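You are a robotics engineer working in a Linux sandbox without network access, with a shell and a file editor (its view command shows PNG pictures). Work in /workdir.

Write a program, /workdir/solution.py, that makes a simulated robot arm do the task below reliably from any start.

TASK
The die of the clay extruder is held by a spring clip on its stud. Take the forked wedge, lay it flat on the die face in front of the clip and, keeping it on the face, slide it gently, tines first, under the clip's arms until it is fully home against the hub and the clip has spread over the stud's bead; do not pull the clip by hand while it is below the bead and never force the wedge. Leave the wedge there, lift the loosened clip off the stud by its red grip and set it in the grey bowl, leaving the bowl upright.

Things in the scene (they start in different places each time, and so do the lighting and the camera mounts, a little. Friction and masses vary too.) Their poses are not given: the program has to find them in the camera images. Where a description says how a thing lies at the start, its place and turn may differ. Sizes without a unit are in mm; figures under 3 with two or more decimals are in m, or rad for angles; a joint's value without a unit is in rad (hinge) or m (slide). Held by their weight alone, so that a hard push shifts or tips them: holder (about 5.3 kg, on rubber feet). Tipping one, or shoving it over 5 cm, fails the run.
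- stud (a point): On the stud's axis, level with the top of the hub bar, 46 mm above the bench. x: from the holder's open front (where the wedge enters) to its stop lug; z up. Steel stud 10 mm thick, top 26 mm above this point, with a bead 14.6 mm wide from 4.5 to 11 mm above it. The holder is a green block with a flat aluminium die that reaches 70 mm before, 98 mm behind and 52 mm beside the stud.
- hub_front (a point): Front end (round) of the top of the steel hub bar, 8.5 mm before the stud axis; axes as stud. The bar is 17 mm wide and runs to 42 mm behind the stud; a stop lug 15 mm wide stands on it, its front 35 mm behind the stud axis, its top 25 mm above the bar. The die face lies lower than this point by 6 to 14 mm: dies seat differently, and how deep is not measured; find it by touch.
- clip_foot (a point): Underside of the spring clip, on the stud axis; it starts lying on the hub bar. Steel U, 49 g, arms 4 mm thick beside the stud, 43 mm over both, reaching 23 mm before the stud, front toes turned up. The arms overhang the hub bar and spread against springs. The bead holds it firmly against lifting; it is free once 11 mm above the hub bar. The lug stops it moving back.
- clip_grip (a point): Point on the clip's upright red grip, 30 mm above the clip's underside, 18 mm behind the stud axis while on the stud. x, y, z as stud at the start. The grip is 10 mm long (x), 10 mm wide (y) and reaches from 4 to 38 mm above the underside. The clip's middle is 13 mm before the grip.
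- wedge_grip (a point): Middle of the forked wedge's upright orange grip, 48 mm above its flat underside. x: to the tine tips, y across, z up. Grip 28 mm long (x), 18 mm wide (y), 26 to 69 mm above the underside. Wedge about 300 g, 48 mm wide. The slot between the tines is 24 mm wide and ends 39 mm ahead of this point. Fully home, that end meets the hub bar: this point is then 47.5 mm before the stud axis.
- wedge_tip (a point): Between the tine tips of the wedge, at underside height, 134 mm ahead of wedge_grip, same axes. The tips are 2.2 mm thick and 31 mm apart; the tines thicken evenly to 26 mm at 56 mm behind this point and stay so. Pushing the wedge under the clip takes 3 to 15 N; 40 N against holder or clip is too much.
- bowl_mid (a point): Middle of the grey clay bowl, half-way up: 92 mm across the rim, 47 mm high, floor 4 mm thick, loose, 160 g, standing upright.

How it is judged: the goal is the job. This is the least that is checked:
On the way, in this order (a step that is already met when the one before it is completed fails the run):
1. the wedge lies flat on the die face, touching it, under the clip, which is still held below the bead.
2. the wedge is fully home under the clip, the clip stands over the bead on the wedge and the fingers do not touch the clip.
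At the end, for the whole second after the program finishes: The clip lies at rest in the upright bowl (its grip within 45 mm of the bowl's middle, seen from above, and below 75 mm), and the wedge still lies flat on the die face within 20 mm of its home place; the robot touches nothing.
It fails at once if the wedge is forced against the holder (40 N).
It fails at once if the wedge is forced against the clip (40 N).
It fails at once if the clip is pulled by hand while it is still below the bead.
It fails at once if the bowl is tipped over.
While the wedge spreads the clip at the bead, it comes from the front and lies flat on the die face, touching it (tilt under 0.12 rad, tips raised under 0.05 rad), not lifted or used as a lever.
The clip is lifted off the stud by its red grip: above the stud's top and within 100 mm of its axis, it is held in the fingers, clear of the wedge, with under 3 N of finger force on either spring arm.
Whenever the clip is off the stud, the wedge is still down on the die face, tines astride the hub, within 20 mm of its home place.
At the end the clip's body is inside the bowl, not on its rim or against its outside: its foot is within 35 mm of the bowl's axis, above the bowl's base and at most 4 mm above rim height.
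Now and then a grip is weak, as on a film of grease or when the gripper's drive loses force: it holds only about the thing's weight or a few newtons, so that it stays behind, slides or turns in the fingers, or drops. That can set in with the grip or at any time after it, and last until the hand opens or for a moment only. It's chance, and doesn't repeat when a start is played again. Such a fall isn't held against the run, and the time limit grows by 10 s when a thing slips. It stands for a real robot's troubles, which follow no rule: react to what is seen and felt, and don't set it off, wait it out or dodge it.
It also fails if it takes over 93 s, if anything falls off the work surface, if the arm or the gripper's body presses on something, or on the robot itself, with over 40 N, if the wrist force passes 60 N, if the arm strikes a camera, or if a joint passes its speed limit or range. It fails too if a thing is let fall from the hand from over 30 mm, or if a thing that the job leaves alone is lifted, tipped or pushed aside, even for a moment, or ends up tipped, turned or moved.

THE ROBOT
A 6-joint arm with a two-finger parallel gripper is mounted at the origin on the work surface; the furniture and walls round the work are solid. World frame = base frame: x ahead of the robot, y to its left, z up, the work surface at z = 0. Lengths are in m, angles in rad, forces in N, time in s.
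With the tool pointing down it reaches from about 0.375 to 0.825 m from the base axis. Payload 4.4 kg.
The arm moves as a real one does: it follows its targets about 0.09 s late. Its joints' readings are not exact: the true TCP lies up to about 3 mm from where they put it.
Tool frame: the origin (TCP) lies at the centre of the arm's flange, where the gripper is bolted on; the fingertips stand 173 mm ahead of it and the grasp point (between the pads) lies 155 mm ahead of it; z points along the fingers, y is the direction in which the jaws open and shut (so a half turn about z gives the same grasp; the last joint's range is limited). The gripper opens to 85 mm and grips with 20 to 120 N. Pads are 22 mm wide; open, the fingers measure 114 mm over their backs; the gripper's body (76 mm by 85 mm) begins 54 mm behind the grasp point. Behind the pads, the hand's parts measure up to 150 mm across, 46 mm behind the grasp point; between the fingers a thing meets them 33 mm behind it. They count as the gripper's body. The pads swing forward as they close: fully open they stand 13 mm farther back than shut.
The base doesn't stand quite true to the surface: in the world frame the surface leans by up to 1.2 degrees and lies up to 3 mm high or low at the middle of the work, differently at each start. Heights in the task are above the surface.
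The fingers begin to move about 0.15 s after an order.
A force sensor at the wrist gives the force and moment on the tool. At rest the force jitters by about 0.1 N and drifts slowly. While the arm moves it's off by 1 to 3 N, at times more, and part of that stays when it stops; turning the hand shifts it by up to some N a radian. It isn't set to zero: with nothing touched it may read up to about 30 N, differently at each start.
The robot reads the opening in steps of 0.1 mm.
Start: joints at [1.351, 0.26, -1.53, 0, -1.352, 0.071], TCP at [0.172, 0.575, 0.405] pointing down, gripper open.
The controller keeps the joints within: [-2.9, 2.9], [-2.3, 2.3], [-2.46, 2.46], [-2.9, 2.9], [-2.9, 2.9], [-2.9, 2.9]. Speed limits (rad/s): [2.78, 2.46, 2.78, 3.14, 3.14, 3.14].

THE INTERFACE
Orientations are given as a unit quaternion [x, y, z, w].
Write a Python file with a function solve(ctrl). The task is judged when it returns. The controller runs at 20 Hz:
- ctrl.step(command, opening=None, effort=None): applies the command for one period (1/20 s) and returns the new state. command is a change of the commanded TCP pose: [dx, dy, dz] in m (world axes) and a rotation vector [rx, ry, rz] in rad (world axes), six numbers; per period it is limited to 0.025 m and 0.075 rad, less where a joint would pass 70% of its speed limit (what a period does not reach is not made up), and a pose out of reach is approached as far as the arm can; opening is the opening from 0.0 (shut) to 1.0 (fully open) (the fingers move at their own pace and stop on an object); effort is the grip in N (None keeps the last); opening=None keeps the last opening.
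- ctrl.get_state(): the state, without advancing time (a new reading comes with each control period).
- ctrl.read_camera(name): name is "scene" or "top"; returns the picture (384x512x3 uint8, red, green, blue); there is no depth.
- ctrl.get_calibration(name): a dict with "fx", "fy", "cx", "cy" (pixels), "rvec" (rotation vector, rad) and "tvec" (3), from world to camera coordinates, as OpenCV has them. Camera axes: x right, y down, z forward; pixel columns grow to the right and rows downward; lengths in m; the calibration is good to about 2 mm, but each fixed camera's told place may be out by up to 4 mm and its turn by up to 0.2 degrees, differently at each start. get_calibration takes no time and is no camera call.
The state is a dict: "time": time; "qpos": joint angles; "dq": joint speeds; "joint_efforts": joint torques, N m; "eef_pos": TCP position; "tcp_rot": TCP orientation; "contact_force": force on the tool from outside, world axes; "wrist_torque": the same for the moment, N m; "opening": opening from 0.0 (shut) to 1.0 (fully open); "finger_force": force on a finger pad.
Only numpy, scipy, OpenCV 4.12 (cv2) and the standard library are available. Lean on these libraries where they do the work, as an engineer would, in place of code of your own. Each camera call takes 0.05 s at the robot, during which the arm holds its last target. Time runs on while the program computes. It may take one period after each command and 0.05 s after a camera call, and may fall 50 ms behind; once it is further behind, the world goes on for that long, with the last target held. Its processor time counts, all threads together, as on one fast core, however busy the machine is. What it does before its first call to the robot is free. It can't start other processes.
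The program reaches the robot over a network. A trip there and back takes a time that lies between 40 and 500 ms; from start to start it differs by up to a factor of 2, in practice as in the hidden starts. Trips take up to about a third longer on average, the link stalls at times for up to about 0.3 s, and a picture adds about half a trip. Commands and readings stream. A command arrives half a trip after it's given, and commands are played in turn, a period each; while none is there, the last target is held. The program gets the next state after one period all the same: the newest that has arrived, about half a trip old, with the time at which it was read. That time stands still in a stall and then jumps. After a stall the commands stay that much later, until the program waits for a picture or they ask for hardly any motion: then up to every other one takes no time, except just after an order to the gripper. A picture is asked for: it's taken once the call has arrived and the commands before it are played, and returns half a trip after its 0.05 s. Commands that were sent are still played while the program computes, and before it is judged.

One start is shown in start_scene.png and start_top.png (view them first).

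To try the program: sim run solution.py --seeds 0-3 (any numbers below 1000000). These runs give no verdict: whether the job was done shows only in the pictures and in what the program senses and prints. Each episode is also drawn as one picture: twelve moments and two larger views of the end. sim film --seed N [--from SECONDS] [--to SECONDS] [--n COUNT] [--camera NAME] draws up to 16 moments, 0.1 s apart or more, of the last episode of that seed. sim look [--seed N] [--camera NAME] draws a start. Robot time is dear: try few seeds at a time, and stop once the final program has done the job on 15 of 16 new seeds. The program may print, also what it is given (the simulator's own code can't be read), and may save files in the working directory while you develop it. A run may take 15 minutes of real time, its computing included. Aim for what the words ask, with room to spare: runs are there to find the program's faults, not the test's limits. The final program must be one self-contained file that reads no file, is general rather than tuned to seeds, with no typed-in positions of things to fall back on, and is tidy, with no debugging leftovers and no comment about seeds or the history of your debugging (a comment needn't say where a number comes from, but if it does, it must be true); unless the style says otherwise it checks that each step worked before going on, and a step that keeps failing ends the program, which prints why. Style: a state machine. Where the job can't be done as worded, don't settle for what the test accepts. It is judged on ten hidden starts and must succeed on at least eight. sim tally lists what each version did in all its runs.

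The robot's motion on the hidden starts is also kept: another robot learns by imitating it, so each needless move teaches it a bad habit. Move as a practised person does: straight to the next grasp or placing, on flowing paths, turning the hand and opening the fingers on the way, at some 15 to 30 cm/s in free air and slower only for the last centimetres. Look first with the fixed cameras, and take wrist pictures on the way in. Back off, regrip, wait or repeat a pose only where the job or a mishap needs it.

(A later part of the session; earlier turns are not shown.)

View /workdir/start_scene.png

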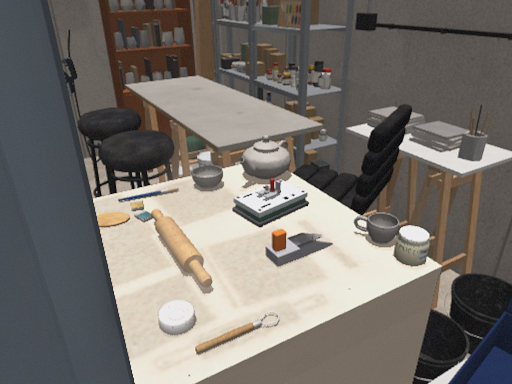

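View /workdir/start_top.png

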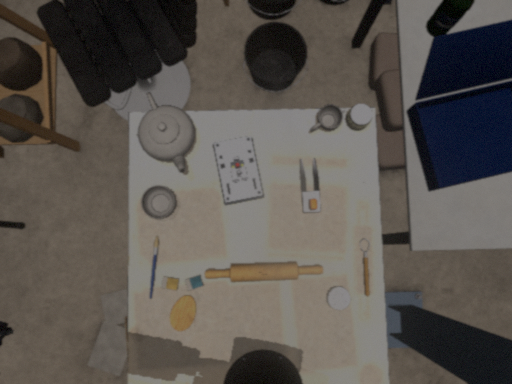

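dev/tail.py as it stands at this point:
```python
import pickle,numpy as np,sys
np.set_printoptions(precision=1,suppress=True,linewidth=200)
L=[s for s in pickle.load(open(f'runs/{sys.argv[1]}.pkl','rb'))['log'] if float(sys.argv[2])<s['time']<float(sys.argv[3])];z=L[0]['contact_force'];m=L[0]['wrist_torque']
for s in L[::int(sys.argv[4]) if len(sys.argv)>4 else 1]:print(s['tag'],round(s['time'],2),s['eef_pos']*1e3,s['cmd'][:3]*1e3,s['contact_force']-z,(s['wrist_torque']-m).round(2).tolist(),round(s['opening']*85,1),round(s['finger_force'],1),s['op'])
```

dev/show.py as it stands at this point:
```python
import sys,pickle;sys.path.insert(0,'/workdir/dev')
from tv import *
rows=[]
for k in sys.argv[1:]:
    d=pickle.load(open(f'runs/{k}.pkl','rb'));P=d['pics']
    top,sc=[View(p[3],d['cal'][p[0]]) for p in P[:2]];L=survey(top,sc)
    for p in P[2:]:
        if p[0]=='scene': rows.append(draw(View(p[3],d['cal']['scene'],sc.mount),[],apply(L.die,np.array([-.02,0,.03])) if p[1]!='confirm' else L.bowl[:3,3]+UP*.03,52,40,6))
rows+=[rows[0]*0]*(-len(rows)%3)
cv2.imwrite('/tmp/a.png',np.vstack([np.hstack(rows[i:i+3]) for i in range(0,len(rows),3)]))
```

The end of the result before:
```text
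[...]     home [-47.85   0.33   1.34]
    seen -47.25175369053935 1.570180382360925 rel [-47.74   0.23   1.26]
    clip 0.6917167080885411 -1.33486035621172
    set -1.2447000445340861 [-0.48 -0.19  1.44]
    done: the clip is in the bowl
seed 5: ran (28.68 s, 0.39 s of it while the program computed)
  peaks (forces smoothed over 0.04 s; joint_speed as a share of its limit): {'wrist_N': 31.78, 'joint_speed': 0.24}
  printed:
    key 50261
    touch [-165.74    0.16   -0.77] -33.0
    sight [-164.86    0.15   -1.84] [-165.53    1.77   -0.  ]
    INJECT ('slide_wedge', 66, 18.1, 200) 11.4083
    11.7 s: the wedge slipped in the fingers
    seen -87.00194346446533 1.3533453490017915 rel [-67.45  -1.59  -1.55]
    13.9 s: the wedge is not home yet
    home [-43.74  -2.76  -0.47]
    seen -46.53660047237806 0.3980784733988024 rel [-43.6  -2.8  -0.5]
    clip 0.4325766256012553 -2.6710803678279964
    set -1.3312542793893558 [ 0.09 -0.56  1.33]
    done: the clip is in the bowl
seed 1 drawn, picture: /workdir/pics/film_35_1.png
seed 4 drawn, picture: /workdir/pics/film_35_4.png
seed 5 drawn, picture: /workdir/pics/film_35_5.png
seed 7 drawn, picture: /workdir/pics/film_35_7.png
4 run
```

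```bash
cd /workdir; python3 dev/tail.py 35949 10.8 12.6; python3 dev/plot.py 44549 22 37 /tmp/p.png; python3 dev/plot.py 50261 10 21 /tmp/q.png; python3 dev/show.py 44549 35949; python3 dev/tail.py 44549 23.3 24.6
```

View /workdir/pics/film_35_1.png

View /tmp/a.png

View /tmp/q.png

```text
take_wedge 10.82 [365.3  56.3 254.6] [ 1.   0.3 -2.6] [0. 0. 0.] [0.0, 0.0, 0.0] 44.0 0.0 None
take_wedge 10.87 [366.1  56.7 249. ] [ 0.7  0.2 -1.8] [-0.1 -0.7  0.2] [-0.01, -0.01, -0.01] 44.0 0.0 None
take_wedge 10.92 [366.7  57.3 244.5] [ 0.3  0.1 -0.8] [ 0.9 -0.4  0.4] [-0.0, 0.01, -0.0] 44.0 0.0 None
take_wedge 10.97 [367.1  58.  241.1] [0. 0. 0.] [ 0.6 -0.5  0.7] [0.0, -0.0, -0.0] 44.0 0.0 None
take_wedge 11.02 [367.4  58.6 238.7] [0. 0. 0.] [ 0.6 -0.7  0.3] [0.01, -0.01, -0.0] 44.0 0.0 None
take_wedge 11.06 [367.5  59.  237.5] [0. 0. 0.] [ 0.3 -0.6  0.3] [0.0, -0.0, -0.0] 44.0 0.0 None
take_wedge 11.1 [367.6  59.4 237.1] [0. 0. 0.] [ 0.4 -0.8  0.2] [-0.0, 0.02, 0.0] 44.0 0.0 None
take_wedge 11.17 [368.2  59.9 237.8] [0. 0. 0.] [ 0.8 -0.9  0.4] [0.0, -0.0, -0.01] 44.0 0.0 None
take_wedge 11.22 [368.9  60.3 238.5] [0. 0. 0.] [ 0.7 -0.5  0.8] [-0.0, -0.0, -0.0] 44.0 0.0 None
take_wedge 11.27 [369.5  60.6 239.2] [0. 0. 0.] [ 0.7 -0.8  0.4] [0.0, -0.01, -0.01] 44.0 0.0 None
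take_wedge 11.32 [370.   60.8 239.7] [0. 0. 0.] [ 0.7 -0.3  0.6] [0.0, -0.0, -0.0] 44.0 0.0 None
take_wedge 11.35 [370.1  60.9 239.9] [0. 0. 0.] [ 0.8 -0.6  0.3] [0.01, -0.01, -0.01] 44.0 0.0 None
take_wedge 11.42 [370.3  61.  240.1] [0. 0. 0.] [ 0.6 -0.7  0.4] [-0.0, -0.0, -0.01] 44.0 0.0 None
take_wedge 11.47 [370.3  61.  240.1] [0. 0. 0.] [ 0.8 -0.8  0.3] [-0.0, 0.0, 0.0] 44.0 0.0 0.0
take_wedge 11.52 [370.3  61.  240.1] [0. 0. 0.] [ 0.7 -0.9  0.5] [0.0, -0.0, -0.0] 44.0 0.0 None
take_wedge 11.56 [370.3  61.  240.1] [0. 0. 0.] [ 0.7 -0.8  0.3] [-0.0, 0.0, -0.0] 44.0 0.0 None
take_wedge 11.62 [370.3  61.  240.1] [0. 0. 0.] [ 0.5 -0.7  0.3] [-0.01, -0.01, 0.0] 44.0 0.0 None
take_wedge 11.66 [370.3  61.  240.1] [0. 0. 0.] [ 0.8 -0.8  0.5] [0.0, 0.0, -0.01] 43.5 0.0 None
take_wedge 11.72 [370.3  61.1 240.1] [0. 0. 0.] [ 0.7 -0.9  0.3] [-0.01, -0.0, 0.0] 35.7 0.0 None
take_wedge 11.77 [370.3  61.1 240.1] [0. 0. 0.] [ 0.7 -0.8  0.4] [0.01, -0.0, -0.01] 28.3 0.0 None
take_wedge 11.82 [370.3  61.1 240.1] [0. 0. 0.] [ 0.7 -0.9  0.2] [0.01, -0.0, -0.0] 20.8 0.0 None
take_wedge 11.87 [370.3  61.1 240.1] [0. 0. 0.] [ 0.7 -0.8  0.2] [0.0, 0.0, -0.01] 13.4 0.0 None
take_wedge 11.92 [370.3  61.1 240.1] [0. 0. 0.] [ 0.4 -0.7  0.3] [0.0, -0.0, -0.01] 5.9 0.0 None
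take_wedge 11.97 [370.3  61.1 240.1] [0. 0. 0.] [ 0.7 -0.9  0.4] [-0.01, 0.0, -0.01] 0.4 0.0 None
take_wedge 12.02 [370.3  61.1 240.1] [0. 0. 0.] [ 0.6 -0.8  0.5] [-0.0, 0.0, -0.01] 0.0 0.0 0.5176470588235293
take_wedge 12.06 [370.3  61.1 240.1] [0. 0. 0.] [ 0.6 -0.7  0.5] [0.0, 0.01, -0.01] 0.0 0.0 None
take_wedge 12.11 [370.2  61.1 240.1] [0. 0. 0.] [ 0.5 -1.   0.3] [-0.01, 0.0, 0.0] 0.0 0.0 None
take_wedge 12.17 [370.3  61.1 240.1] [0. 0. 0.] [ 0.5 -0.9  0.3] [0.0, 0.0, -0.0] 0.0 0.0 None
take_wedge 12.22 [370.3  61.1 240.1] [0. 0. 0.] [ 0.8 -0.8  0.4] [-0.0, -0.0, -0.0] 1.4 0.0 None
take_wedge 12.27 [370.2  61.1 240.1] [0. 0. 0.] [ 0.7 -0.8  0.3] [-0.01, 0.0, -0.01] 8.4 0.0 None
find_wedge 12.32 [370.3  61.1 240.2] [-0.3 -0.1  0.8] [ 0.6 -0.9  0.3] [0.0, 0.01, -0.01] 15.7 0.0 None
find_wedge 12.37 [370.6  61.2 240.5] [-0.7 -0.2  2. ] [ 0.5 -0.9  0.4] [-0.01, -0.01, -0.0] 23.2 0.0 None
find_wedge 12.42 [370.9  61.3 240.8] [-1.3 -0.4  3.5] [ 0.5 -1.1  0.7] [0.0, 0.0, -0.01] 30.6 0.0 None
find_wedge 12.47 [371.1  61.3 241.4] [-1.8 -0.6  4.8] [ 0.3 -0.7  0.4] [-0.01, 0.02, -0.01] 38.0 0.0 None
find_wedge 12.52 [371.3  61.4 242.7] [-2.3 -0.7  6.2] [ 1.4 -0.3  1. ] [0.02, -0.07, -0.01] 43.6 0.0 None
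find_wedge 12.57 [370.1  61.1 245. ] [-2.8 -0.9  7.6] [ 1.  -0.6  0.1] [-0.0, -0.01, -0.01] 44.0 0.0 None
take_clip 23.34 [551.4  48.3 255.3] [0. 0. 0.] [0. 0. 0.] [0.0, 0.0, 0.0] 30.0 0.0 None
take_clip 23.39 [551.4  48.3 255.2] [0. 0. 0.] [-0.4 -0.3  0.2] [-0.0, 0.01, -0.0] 30.0 0.0 None
take_clip 23.44 [551.3  48.3 255.1] [0. 0. 0.] [-0.3 -0.3  0.1] [-0.0, 0.01, 0.0] 30.0 0.0 None
take_clip 23.48 [551.3  48.3 255.1] [0. 0. 0.] [-0.2 -0.2  0.3] [0.0, 0.01, -0.01] 27.6 0.0 None
take_clip 23.54 [551.3  48.3 255.1] [0. 0. 0.] [-0.6  0.   0.1] [-0.01, 0.01, 0.0] 19.2 0.0 None
take_clip 23.59 [551.3  48.3 255.1] [0. 0. 0.] [-0.2  0.8  1.2] [0.22, -0.02, 0.0] 11.8 0.7 None
take_clip 23.64 [551.4  48.3 255.1] [0. 0. 0.] [-0.5  2.7  4.4] [0.5, 0.04, -0.06] 9.4 24.5 None
carry_clip 23.69 [551.3  48.3 255.1] [-0.  -0.   0.7] [-0.5  2.5  3.9] [0.47, 0.06, -0.06] 9.4 24.5 None
carry_clip 23.74 [551.3  48.3 255.1] [-0.  -0.   1.3] [-0.5  2.5  3.9] [0.47, 0.07, -0.06] 9.4 24.5 None
carry_clip 23.79 [551.4  48.3 255.1] [-0.  -0.1  2.4] [-0.6  2.5  3.8] [0.47, 0.06, -0.05] 9.4 24.5 None
carry_clip 23.84 [551.4  48.3 255.1] [-0.  -0.1  3.4] [0.2 3.  2.2] [0.65, -0.08, -0.07] 9.4 23.7 None
carry_clip 23.89 [551.4  48.3 255.1] [-0.  -0.1  4.4] [0.4 2.7 0.6] [0.58, -0.1, -0.04] 9.8 8.5 None
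carry_clip 23.94 [551.1  48.3 255.5] [-0.  -0.1  5.4] [ 1.   1.2 -0.6] [0.22, -0.11, -0.02] 10.2 2.2 None
carry_clip 23.98 [550.   48.1 256.6] [-0.1 -0.2  6.3] [ 0.2  0.7 -0.5] [0.09, -0.03, -0.01] 10.6 1.0 None
carry_clip 24.04 [548.2  47.9 259.7] [-0.2 -0.8  6.7] [-0.   0.1 -0.8] [0.09, -0.02, -0.01] 11.0 0.8 None
carry_clip 24.09 [547.   47.7 264.3] [-0.3 -1.9  5.5] [-0.1  0.4 -0.8] [0.16, 0.0, -0.0] 11.0 1.1 None
carry_clip 24.14 [546.7  47.4 271.1] [-0.5 -2.8  4.1] [-0.5 -0.2 -0.7] [0.1, 0.02, 0.01] 11.0 0.6 None
carry_clip 24.19 [547.4  46.6 279.7] [-0.6 -3.7  2.9] [ 0.5 -0.1  0.4] [0.03, 0.03, 0.0] 10.3 0.0 None
carry_clip 24.24 [548.7  45.1 288.7] [-0.8 -4.7  1.8] [ 0.  -0.   1.3] [0.02, -0.01, 0.01] 3.1 0.0 None
let_clip_go 24.29 [549.8  42.7 296.5] [0. 0. 0.] [0.6 0.4 1.9] [0.04, -0.02, -0.0] 0.1 0.0 0.3529411764705882
let_clip_go 24.34 [550.3  39.1 302.2] [0. 0. 0.] [ 0.2 -0.4  2. ] [0.01, -0.01, 0.0] 0.0 0.0 None
let_clip_go 24.39 [550.3  35.3 305.4] [0. 0. 0.] [-0.2 -1.   1.2] [-0.05, 0.01, -0.01] 0.0 0.0 None
let_clip_go 24.44 [550.3  33.2 306.5] [0. 0. 0.] [-0.3 -0.9  1.3] [-0.04, 0.02, -0.01] 0.0 0.0 None
let_clip_go 24.49 [550.3  32.6 306.3] [0. 0. 0.] [-0.2 -0.5  0.7] [-0.02, 0.0, -0.0] 3.6 0.0 None
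let_clip_go 24.54 [550.2  32.6 305.8] [0. 0. 0.] [-0.2 -0.3  0.5] [0.01, 0.01, -0.0] 10.8 0.0 None
find_clip 24.59 [550.1  32.6 304.9] [-0.  -0.   0.9] [-0.3  0.1  0.3] [0.01, 0.01, -0.0] 18.2 0.0 None
```

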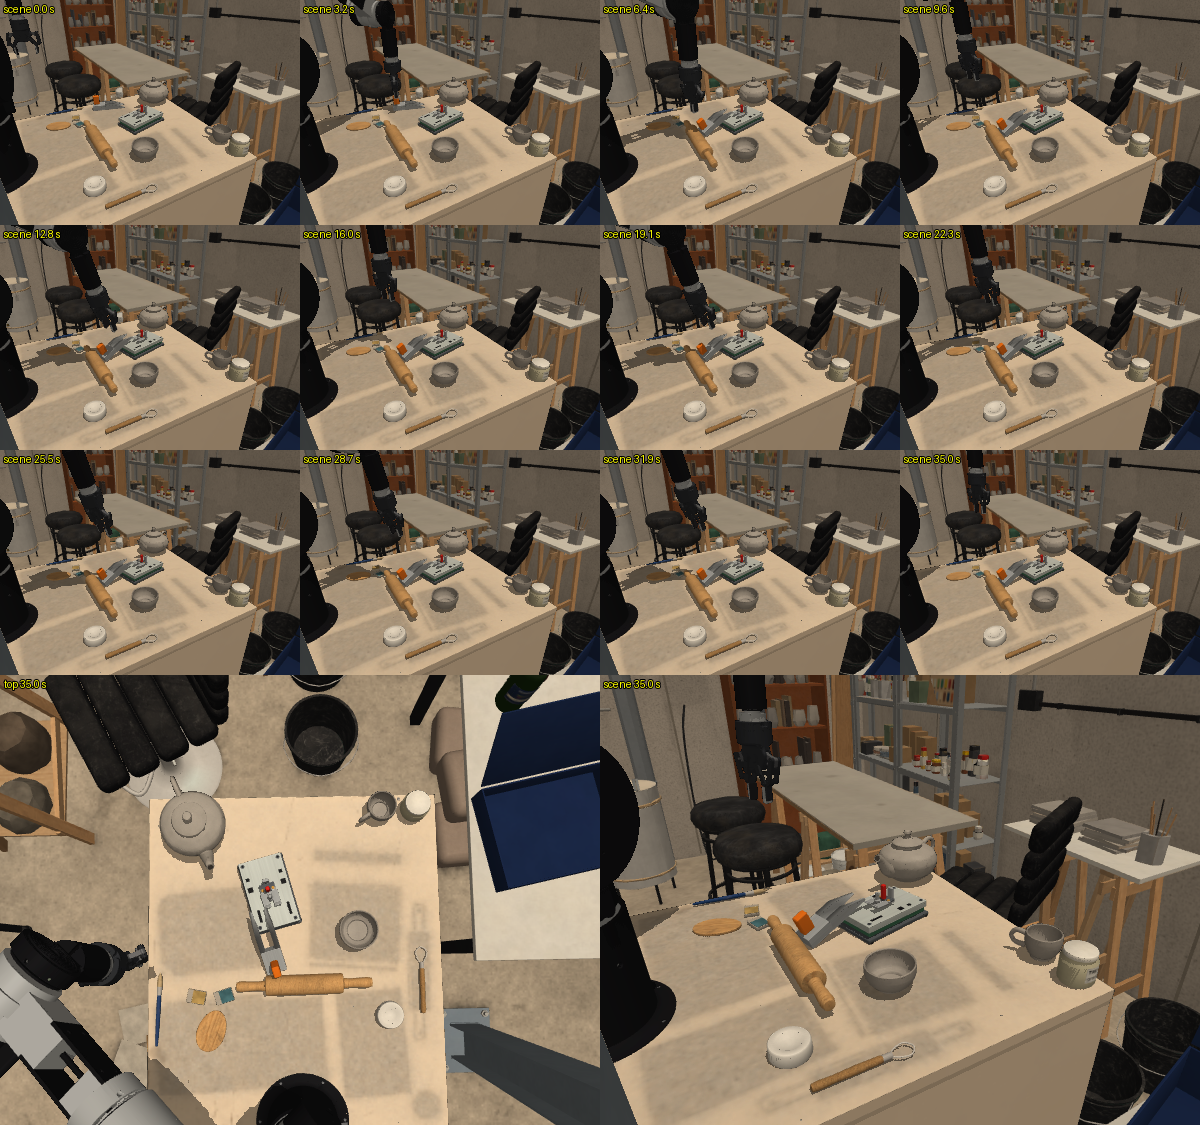

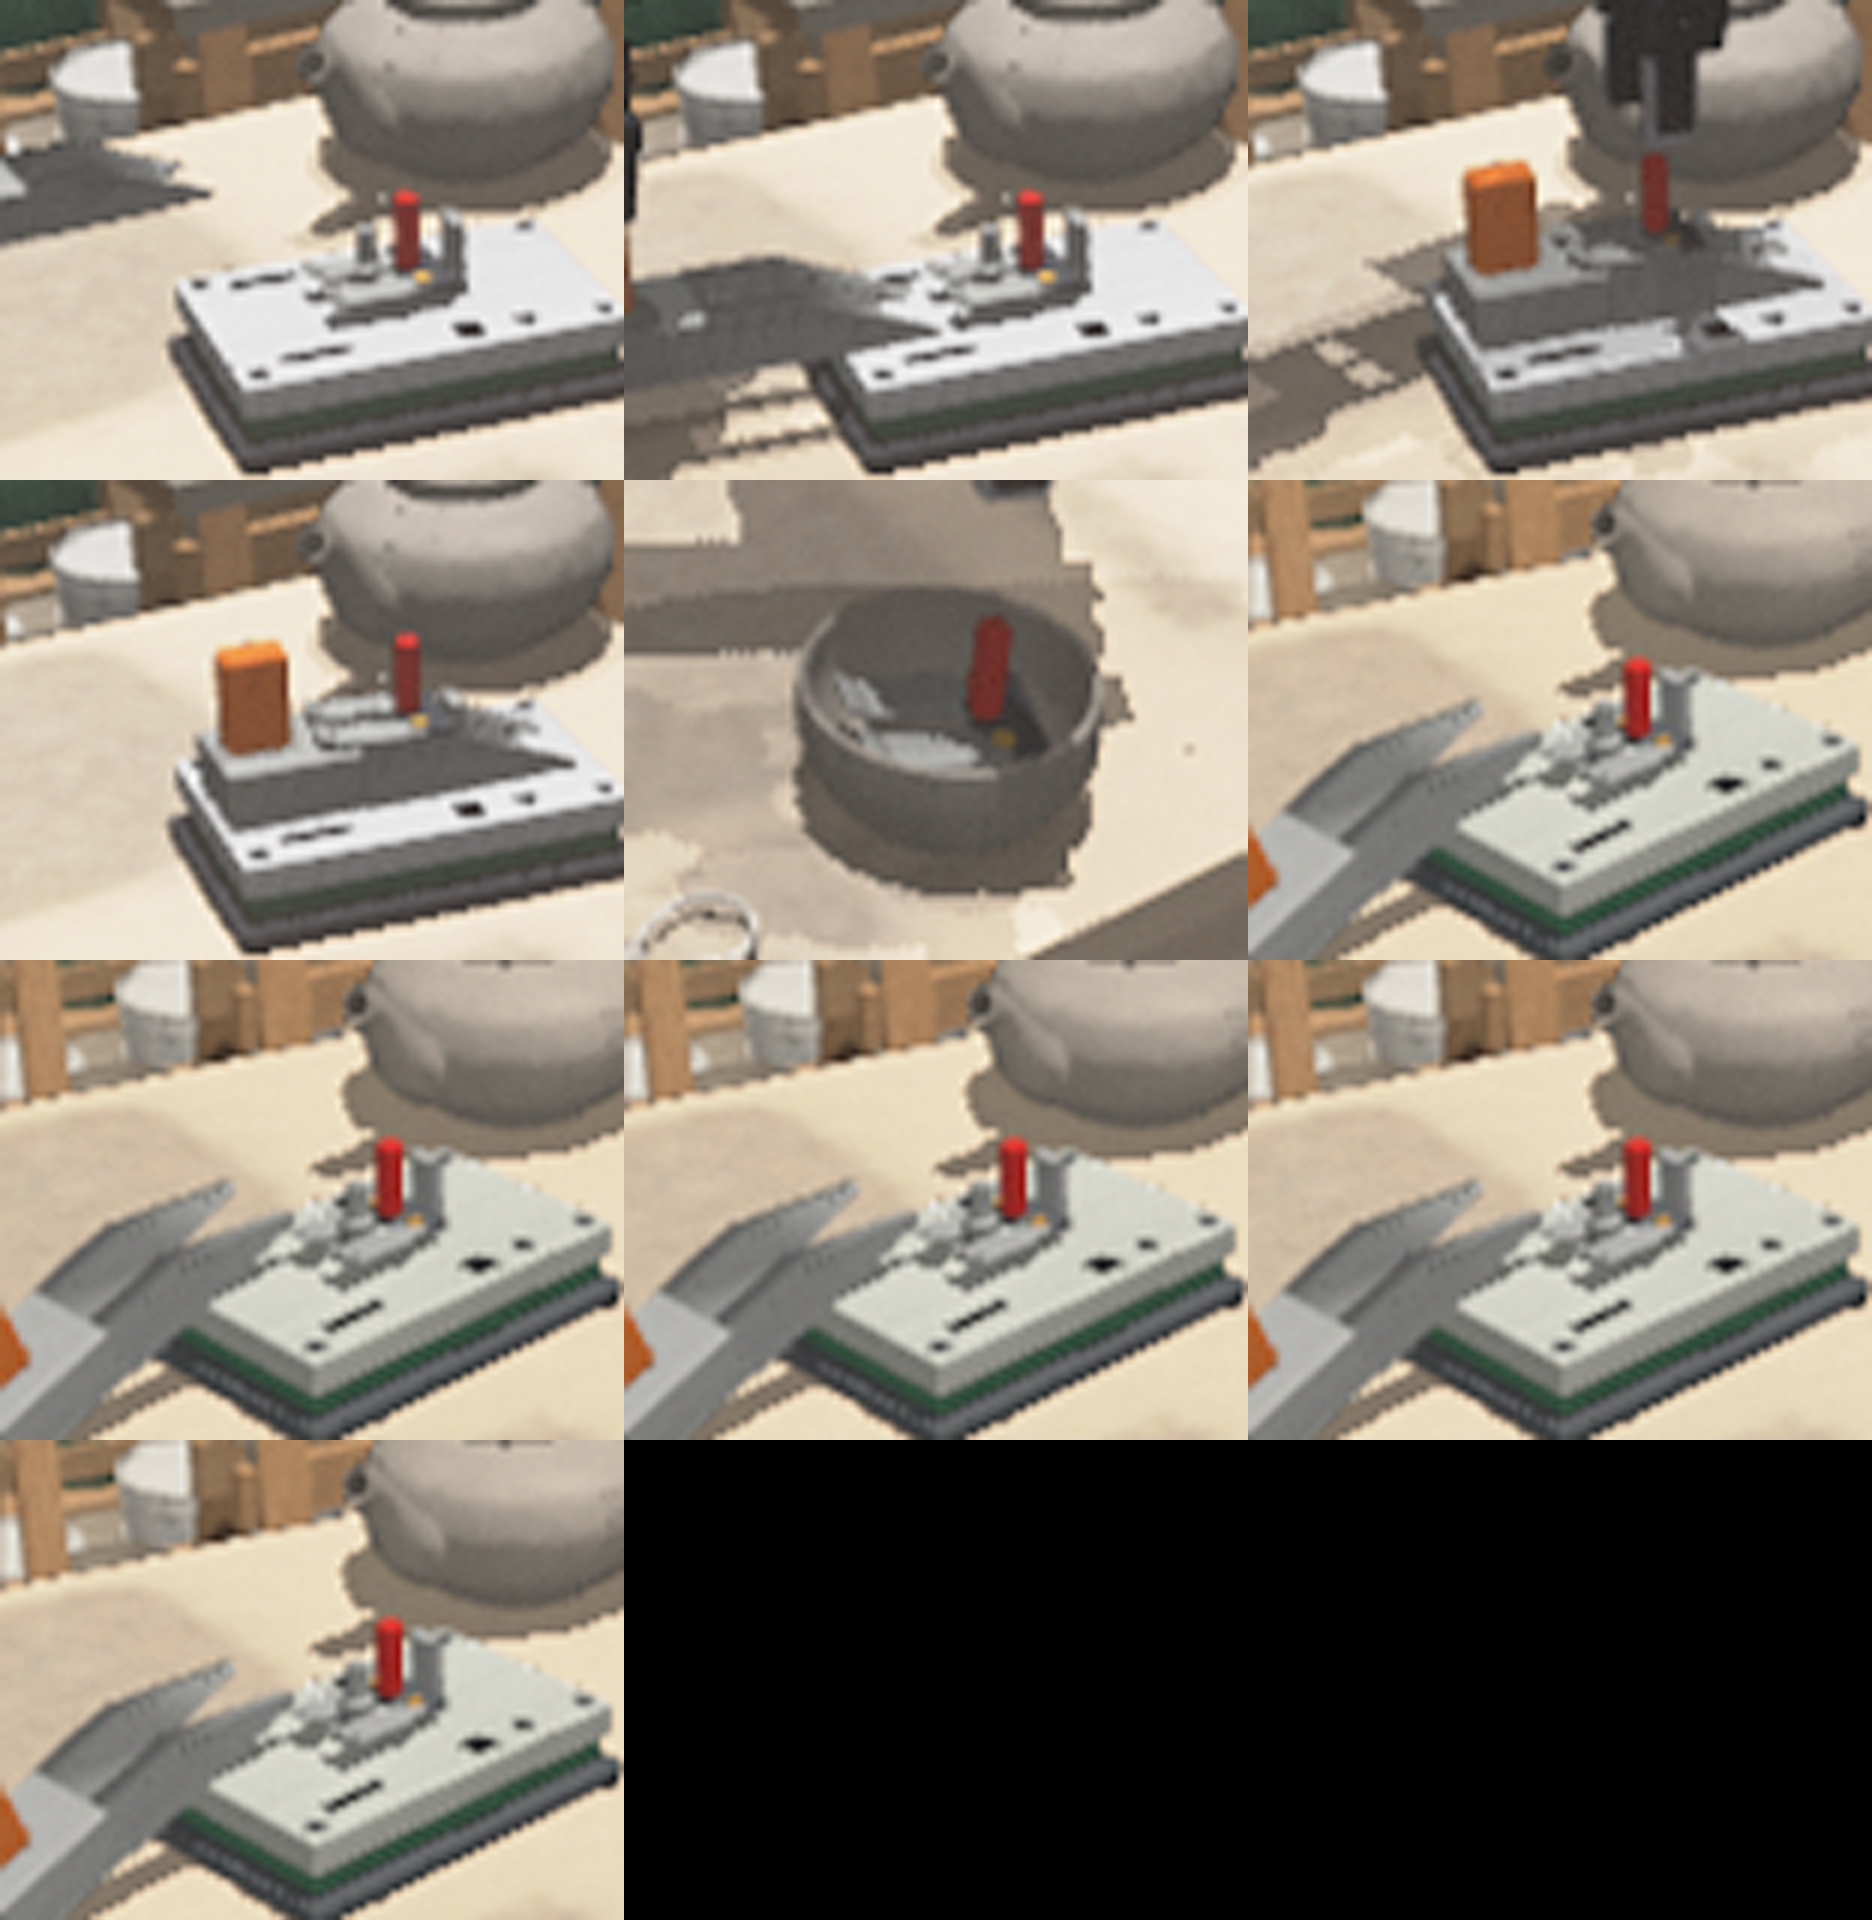

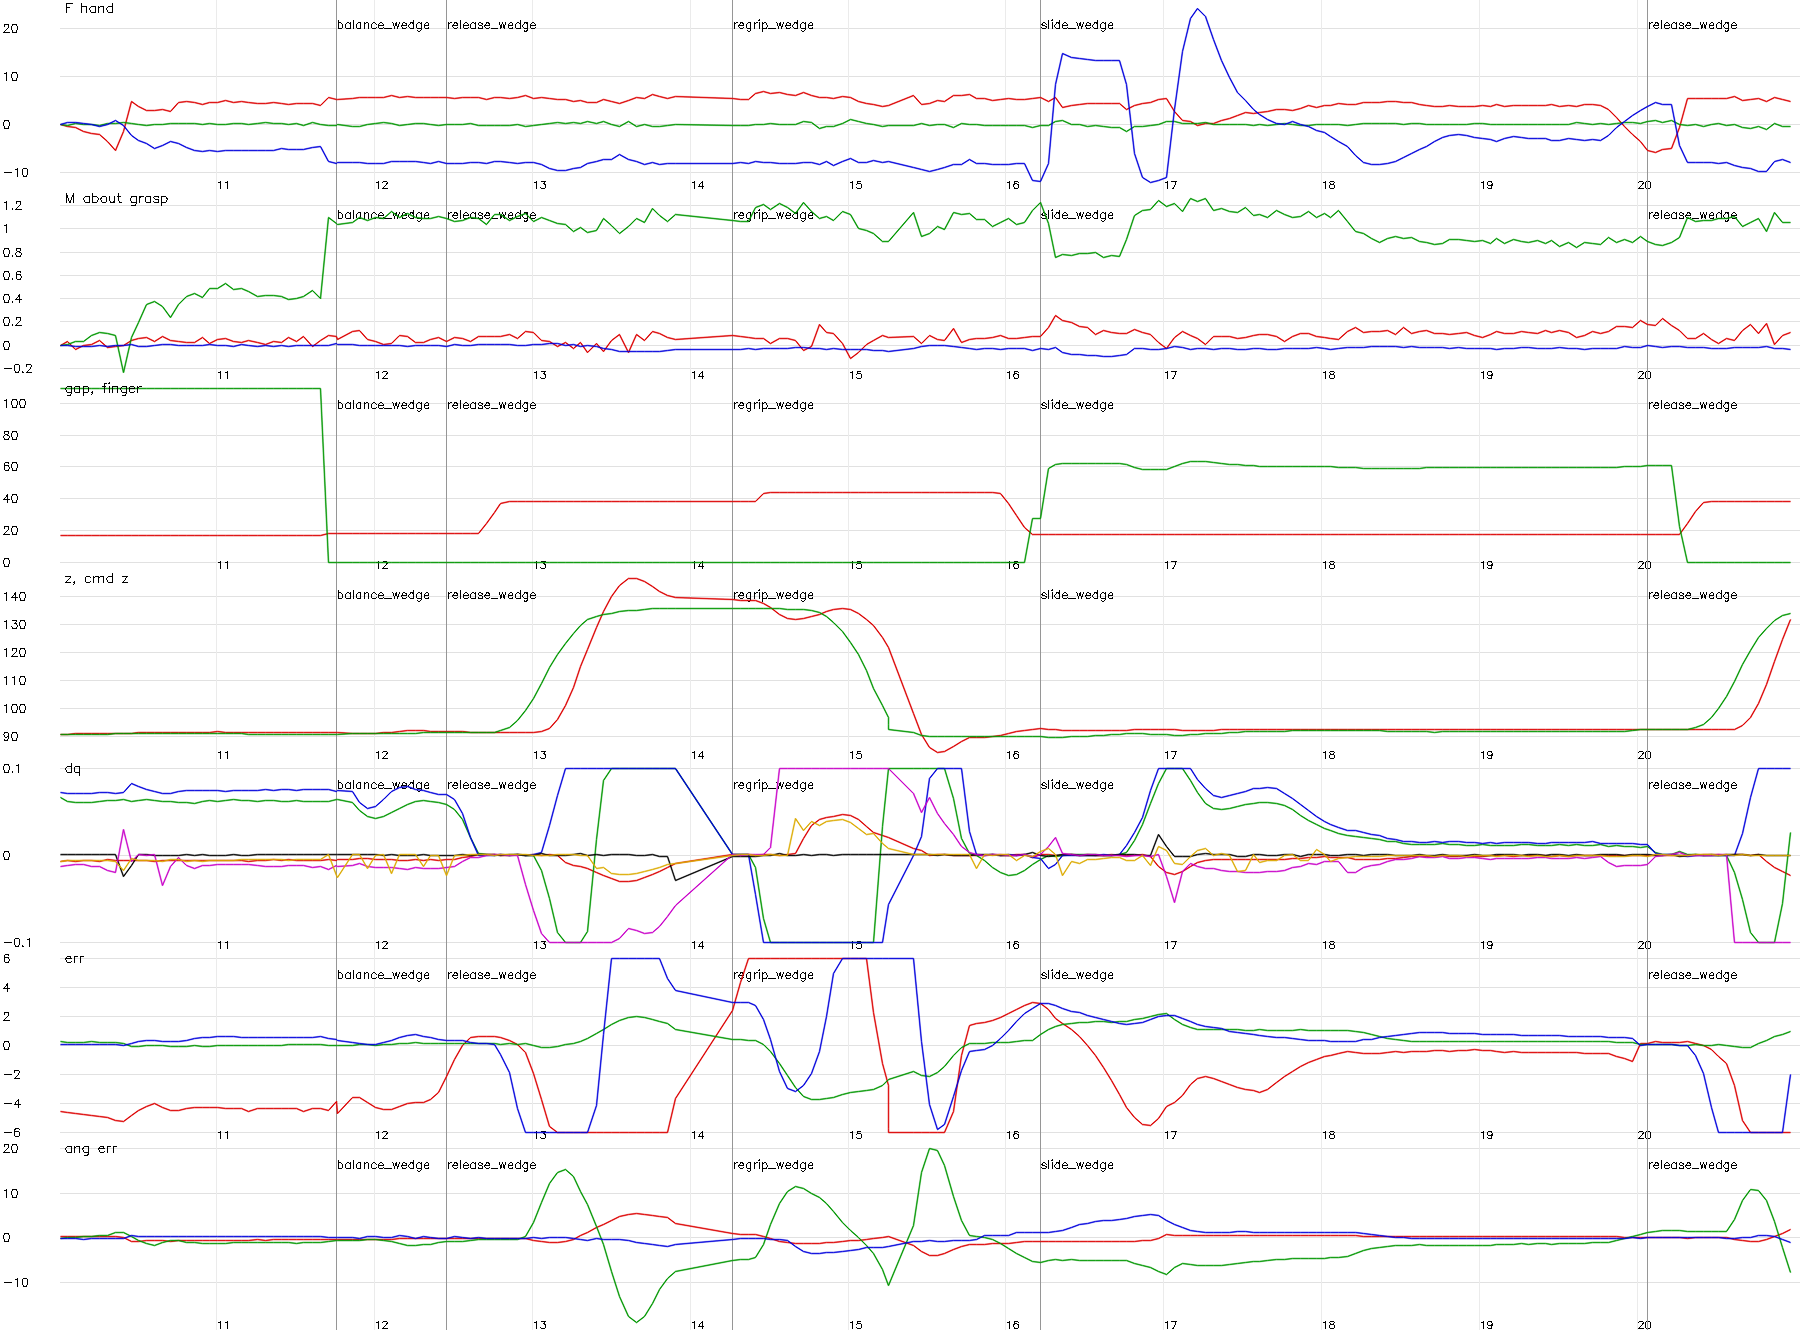

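```bash
cd /workdir; python3 - <<'E'
import pickle,numpy as np
from scipy.optimize import least_squares
from scipy.spatial.transform import Rotation as R
L=pickle.load(open('runs/35949.pkl','rb'))['log']+pickle.load(open('runs/04669.pkl','rb'))['log']
q=np.array([s['qpos'] for s in L]);P=np.array([s['eef_pos'] for s in L]);Z=R.from_quat([s['tcp_rot'] for s in L]).apply([0,0,1])
def f(p):
    W=P-p[0]*Z;r=W[:,0]*np.cos(q[:,0])+W[:,1]*np.sin(q[:,0]);a=q[:,1];b=q[:,1]-q[:,2]
    return np.r_[r-p[1]-p[2]*np.sin(a)-p[3]*np.sin(b)-p[5]*np.cos(b),W[:,2]-p[4]-p[2]*np.cos(a)-p[3]*np.cos(b)+p[5]*np.sin(b)]
o=least_squares(f,[.15,0,.5,.5,.3,0],loss='soft_l1',f_scale=.001);print(o.x.round(4),np.median(abs(o.fun)),q.min(0),q.max(0))
W=P-o.x[0]*Z;m=q[:,2]<-2.44;print(np.c_[np.hypot(W[m,0],W[m,1]),W[m,2]][::12])
E
```

```text
[ 0.1894 -0.0012  0.3756  0.5156  0.3436  0.0009] 0.0003109707961248957 [-0.12782681 -0.62210093 -2.45800745 -0.31614677 -1.37212839 -0.0621183 ] [ 1.35121168  0.53013769 -1.47042667  0.05042868 -0.57972065  1.05244984]
[[0.29214865 0.50541141]
 [0.30458213 0.46438341]
 [0.31942209 0.41965886]
 [0.32029928 0.42099969]
 [0.32064754 0.42167024]
 [0.29283539 0.49120351]
 [0.31809022 0.41917475]
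 [0.31988566 0.42165613]
 [0.32013726 0.42126758]
 [0.30990869 0.45481314]
 [0.31150672 0.44185926]
 [0.31977702 0.4212902 ]
 [0.31998453 0.42158313]
 [0.31946107 0.42361237]
 [0.30143915 0.46983071]
 [0.31945952 0.420603  ]
 [0.32017204 0.42168742]
 [0.32017137 0.42170007]]
```

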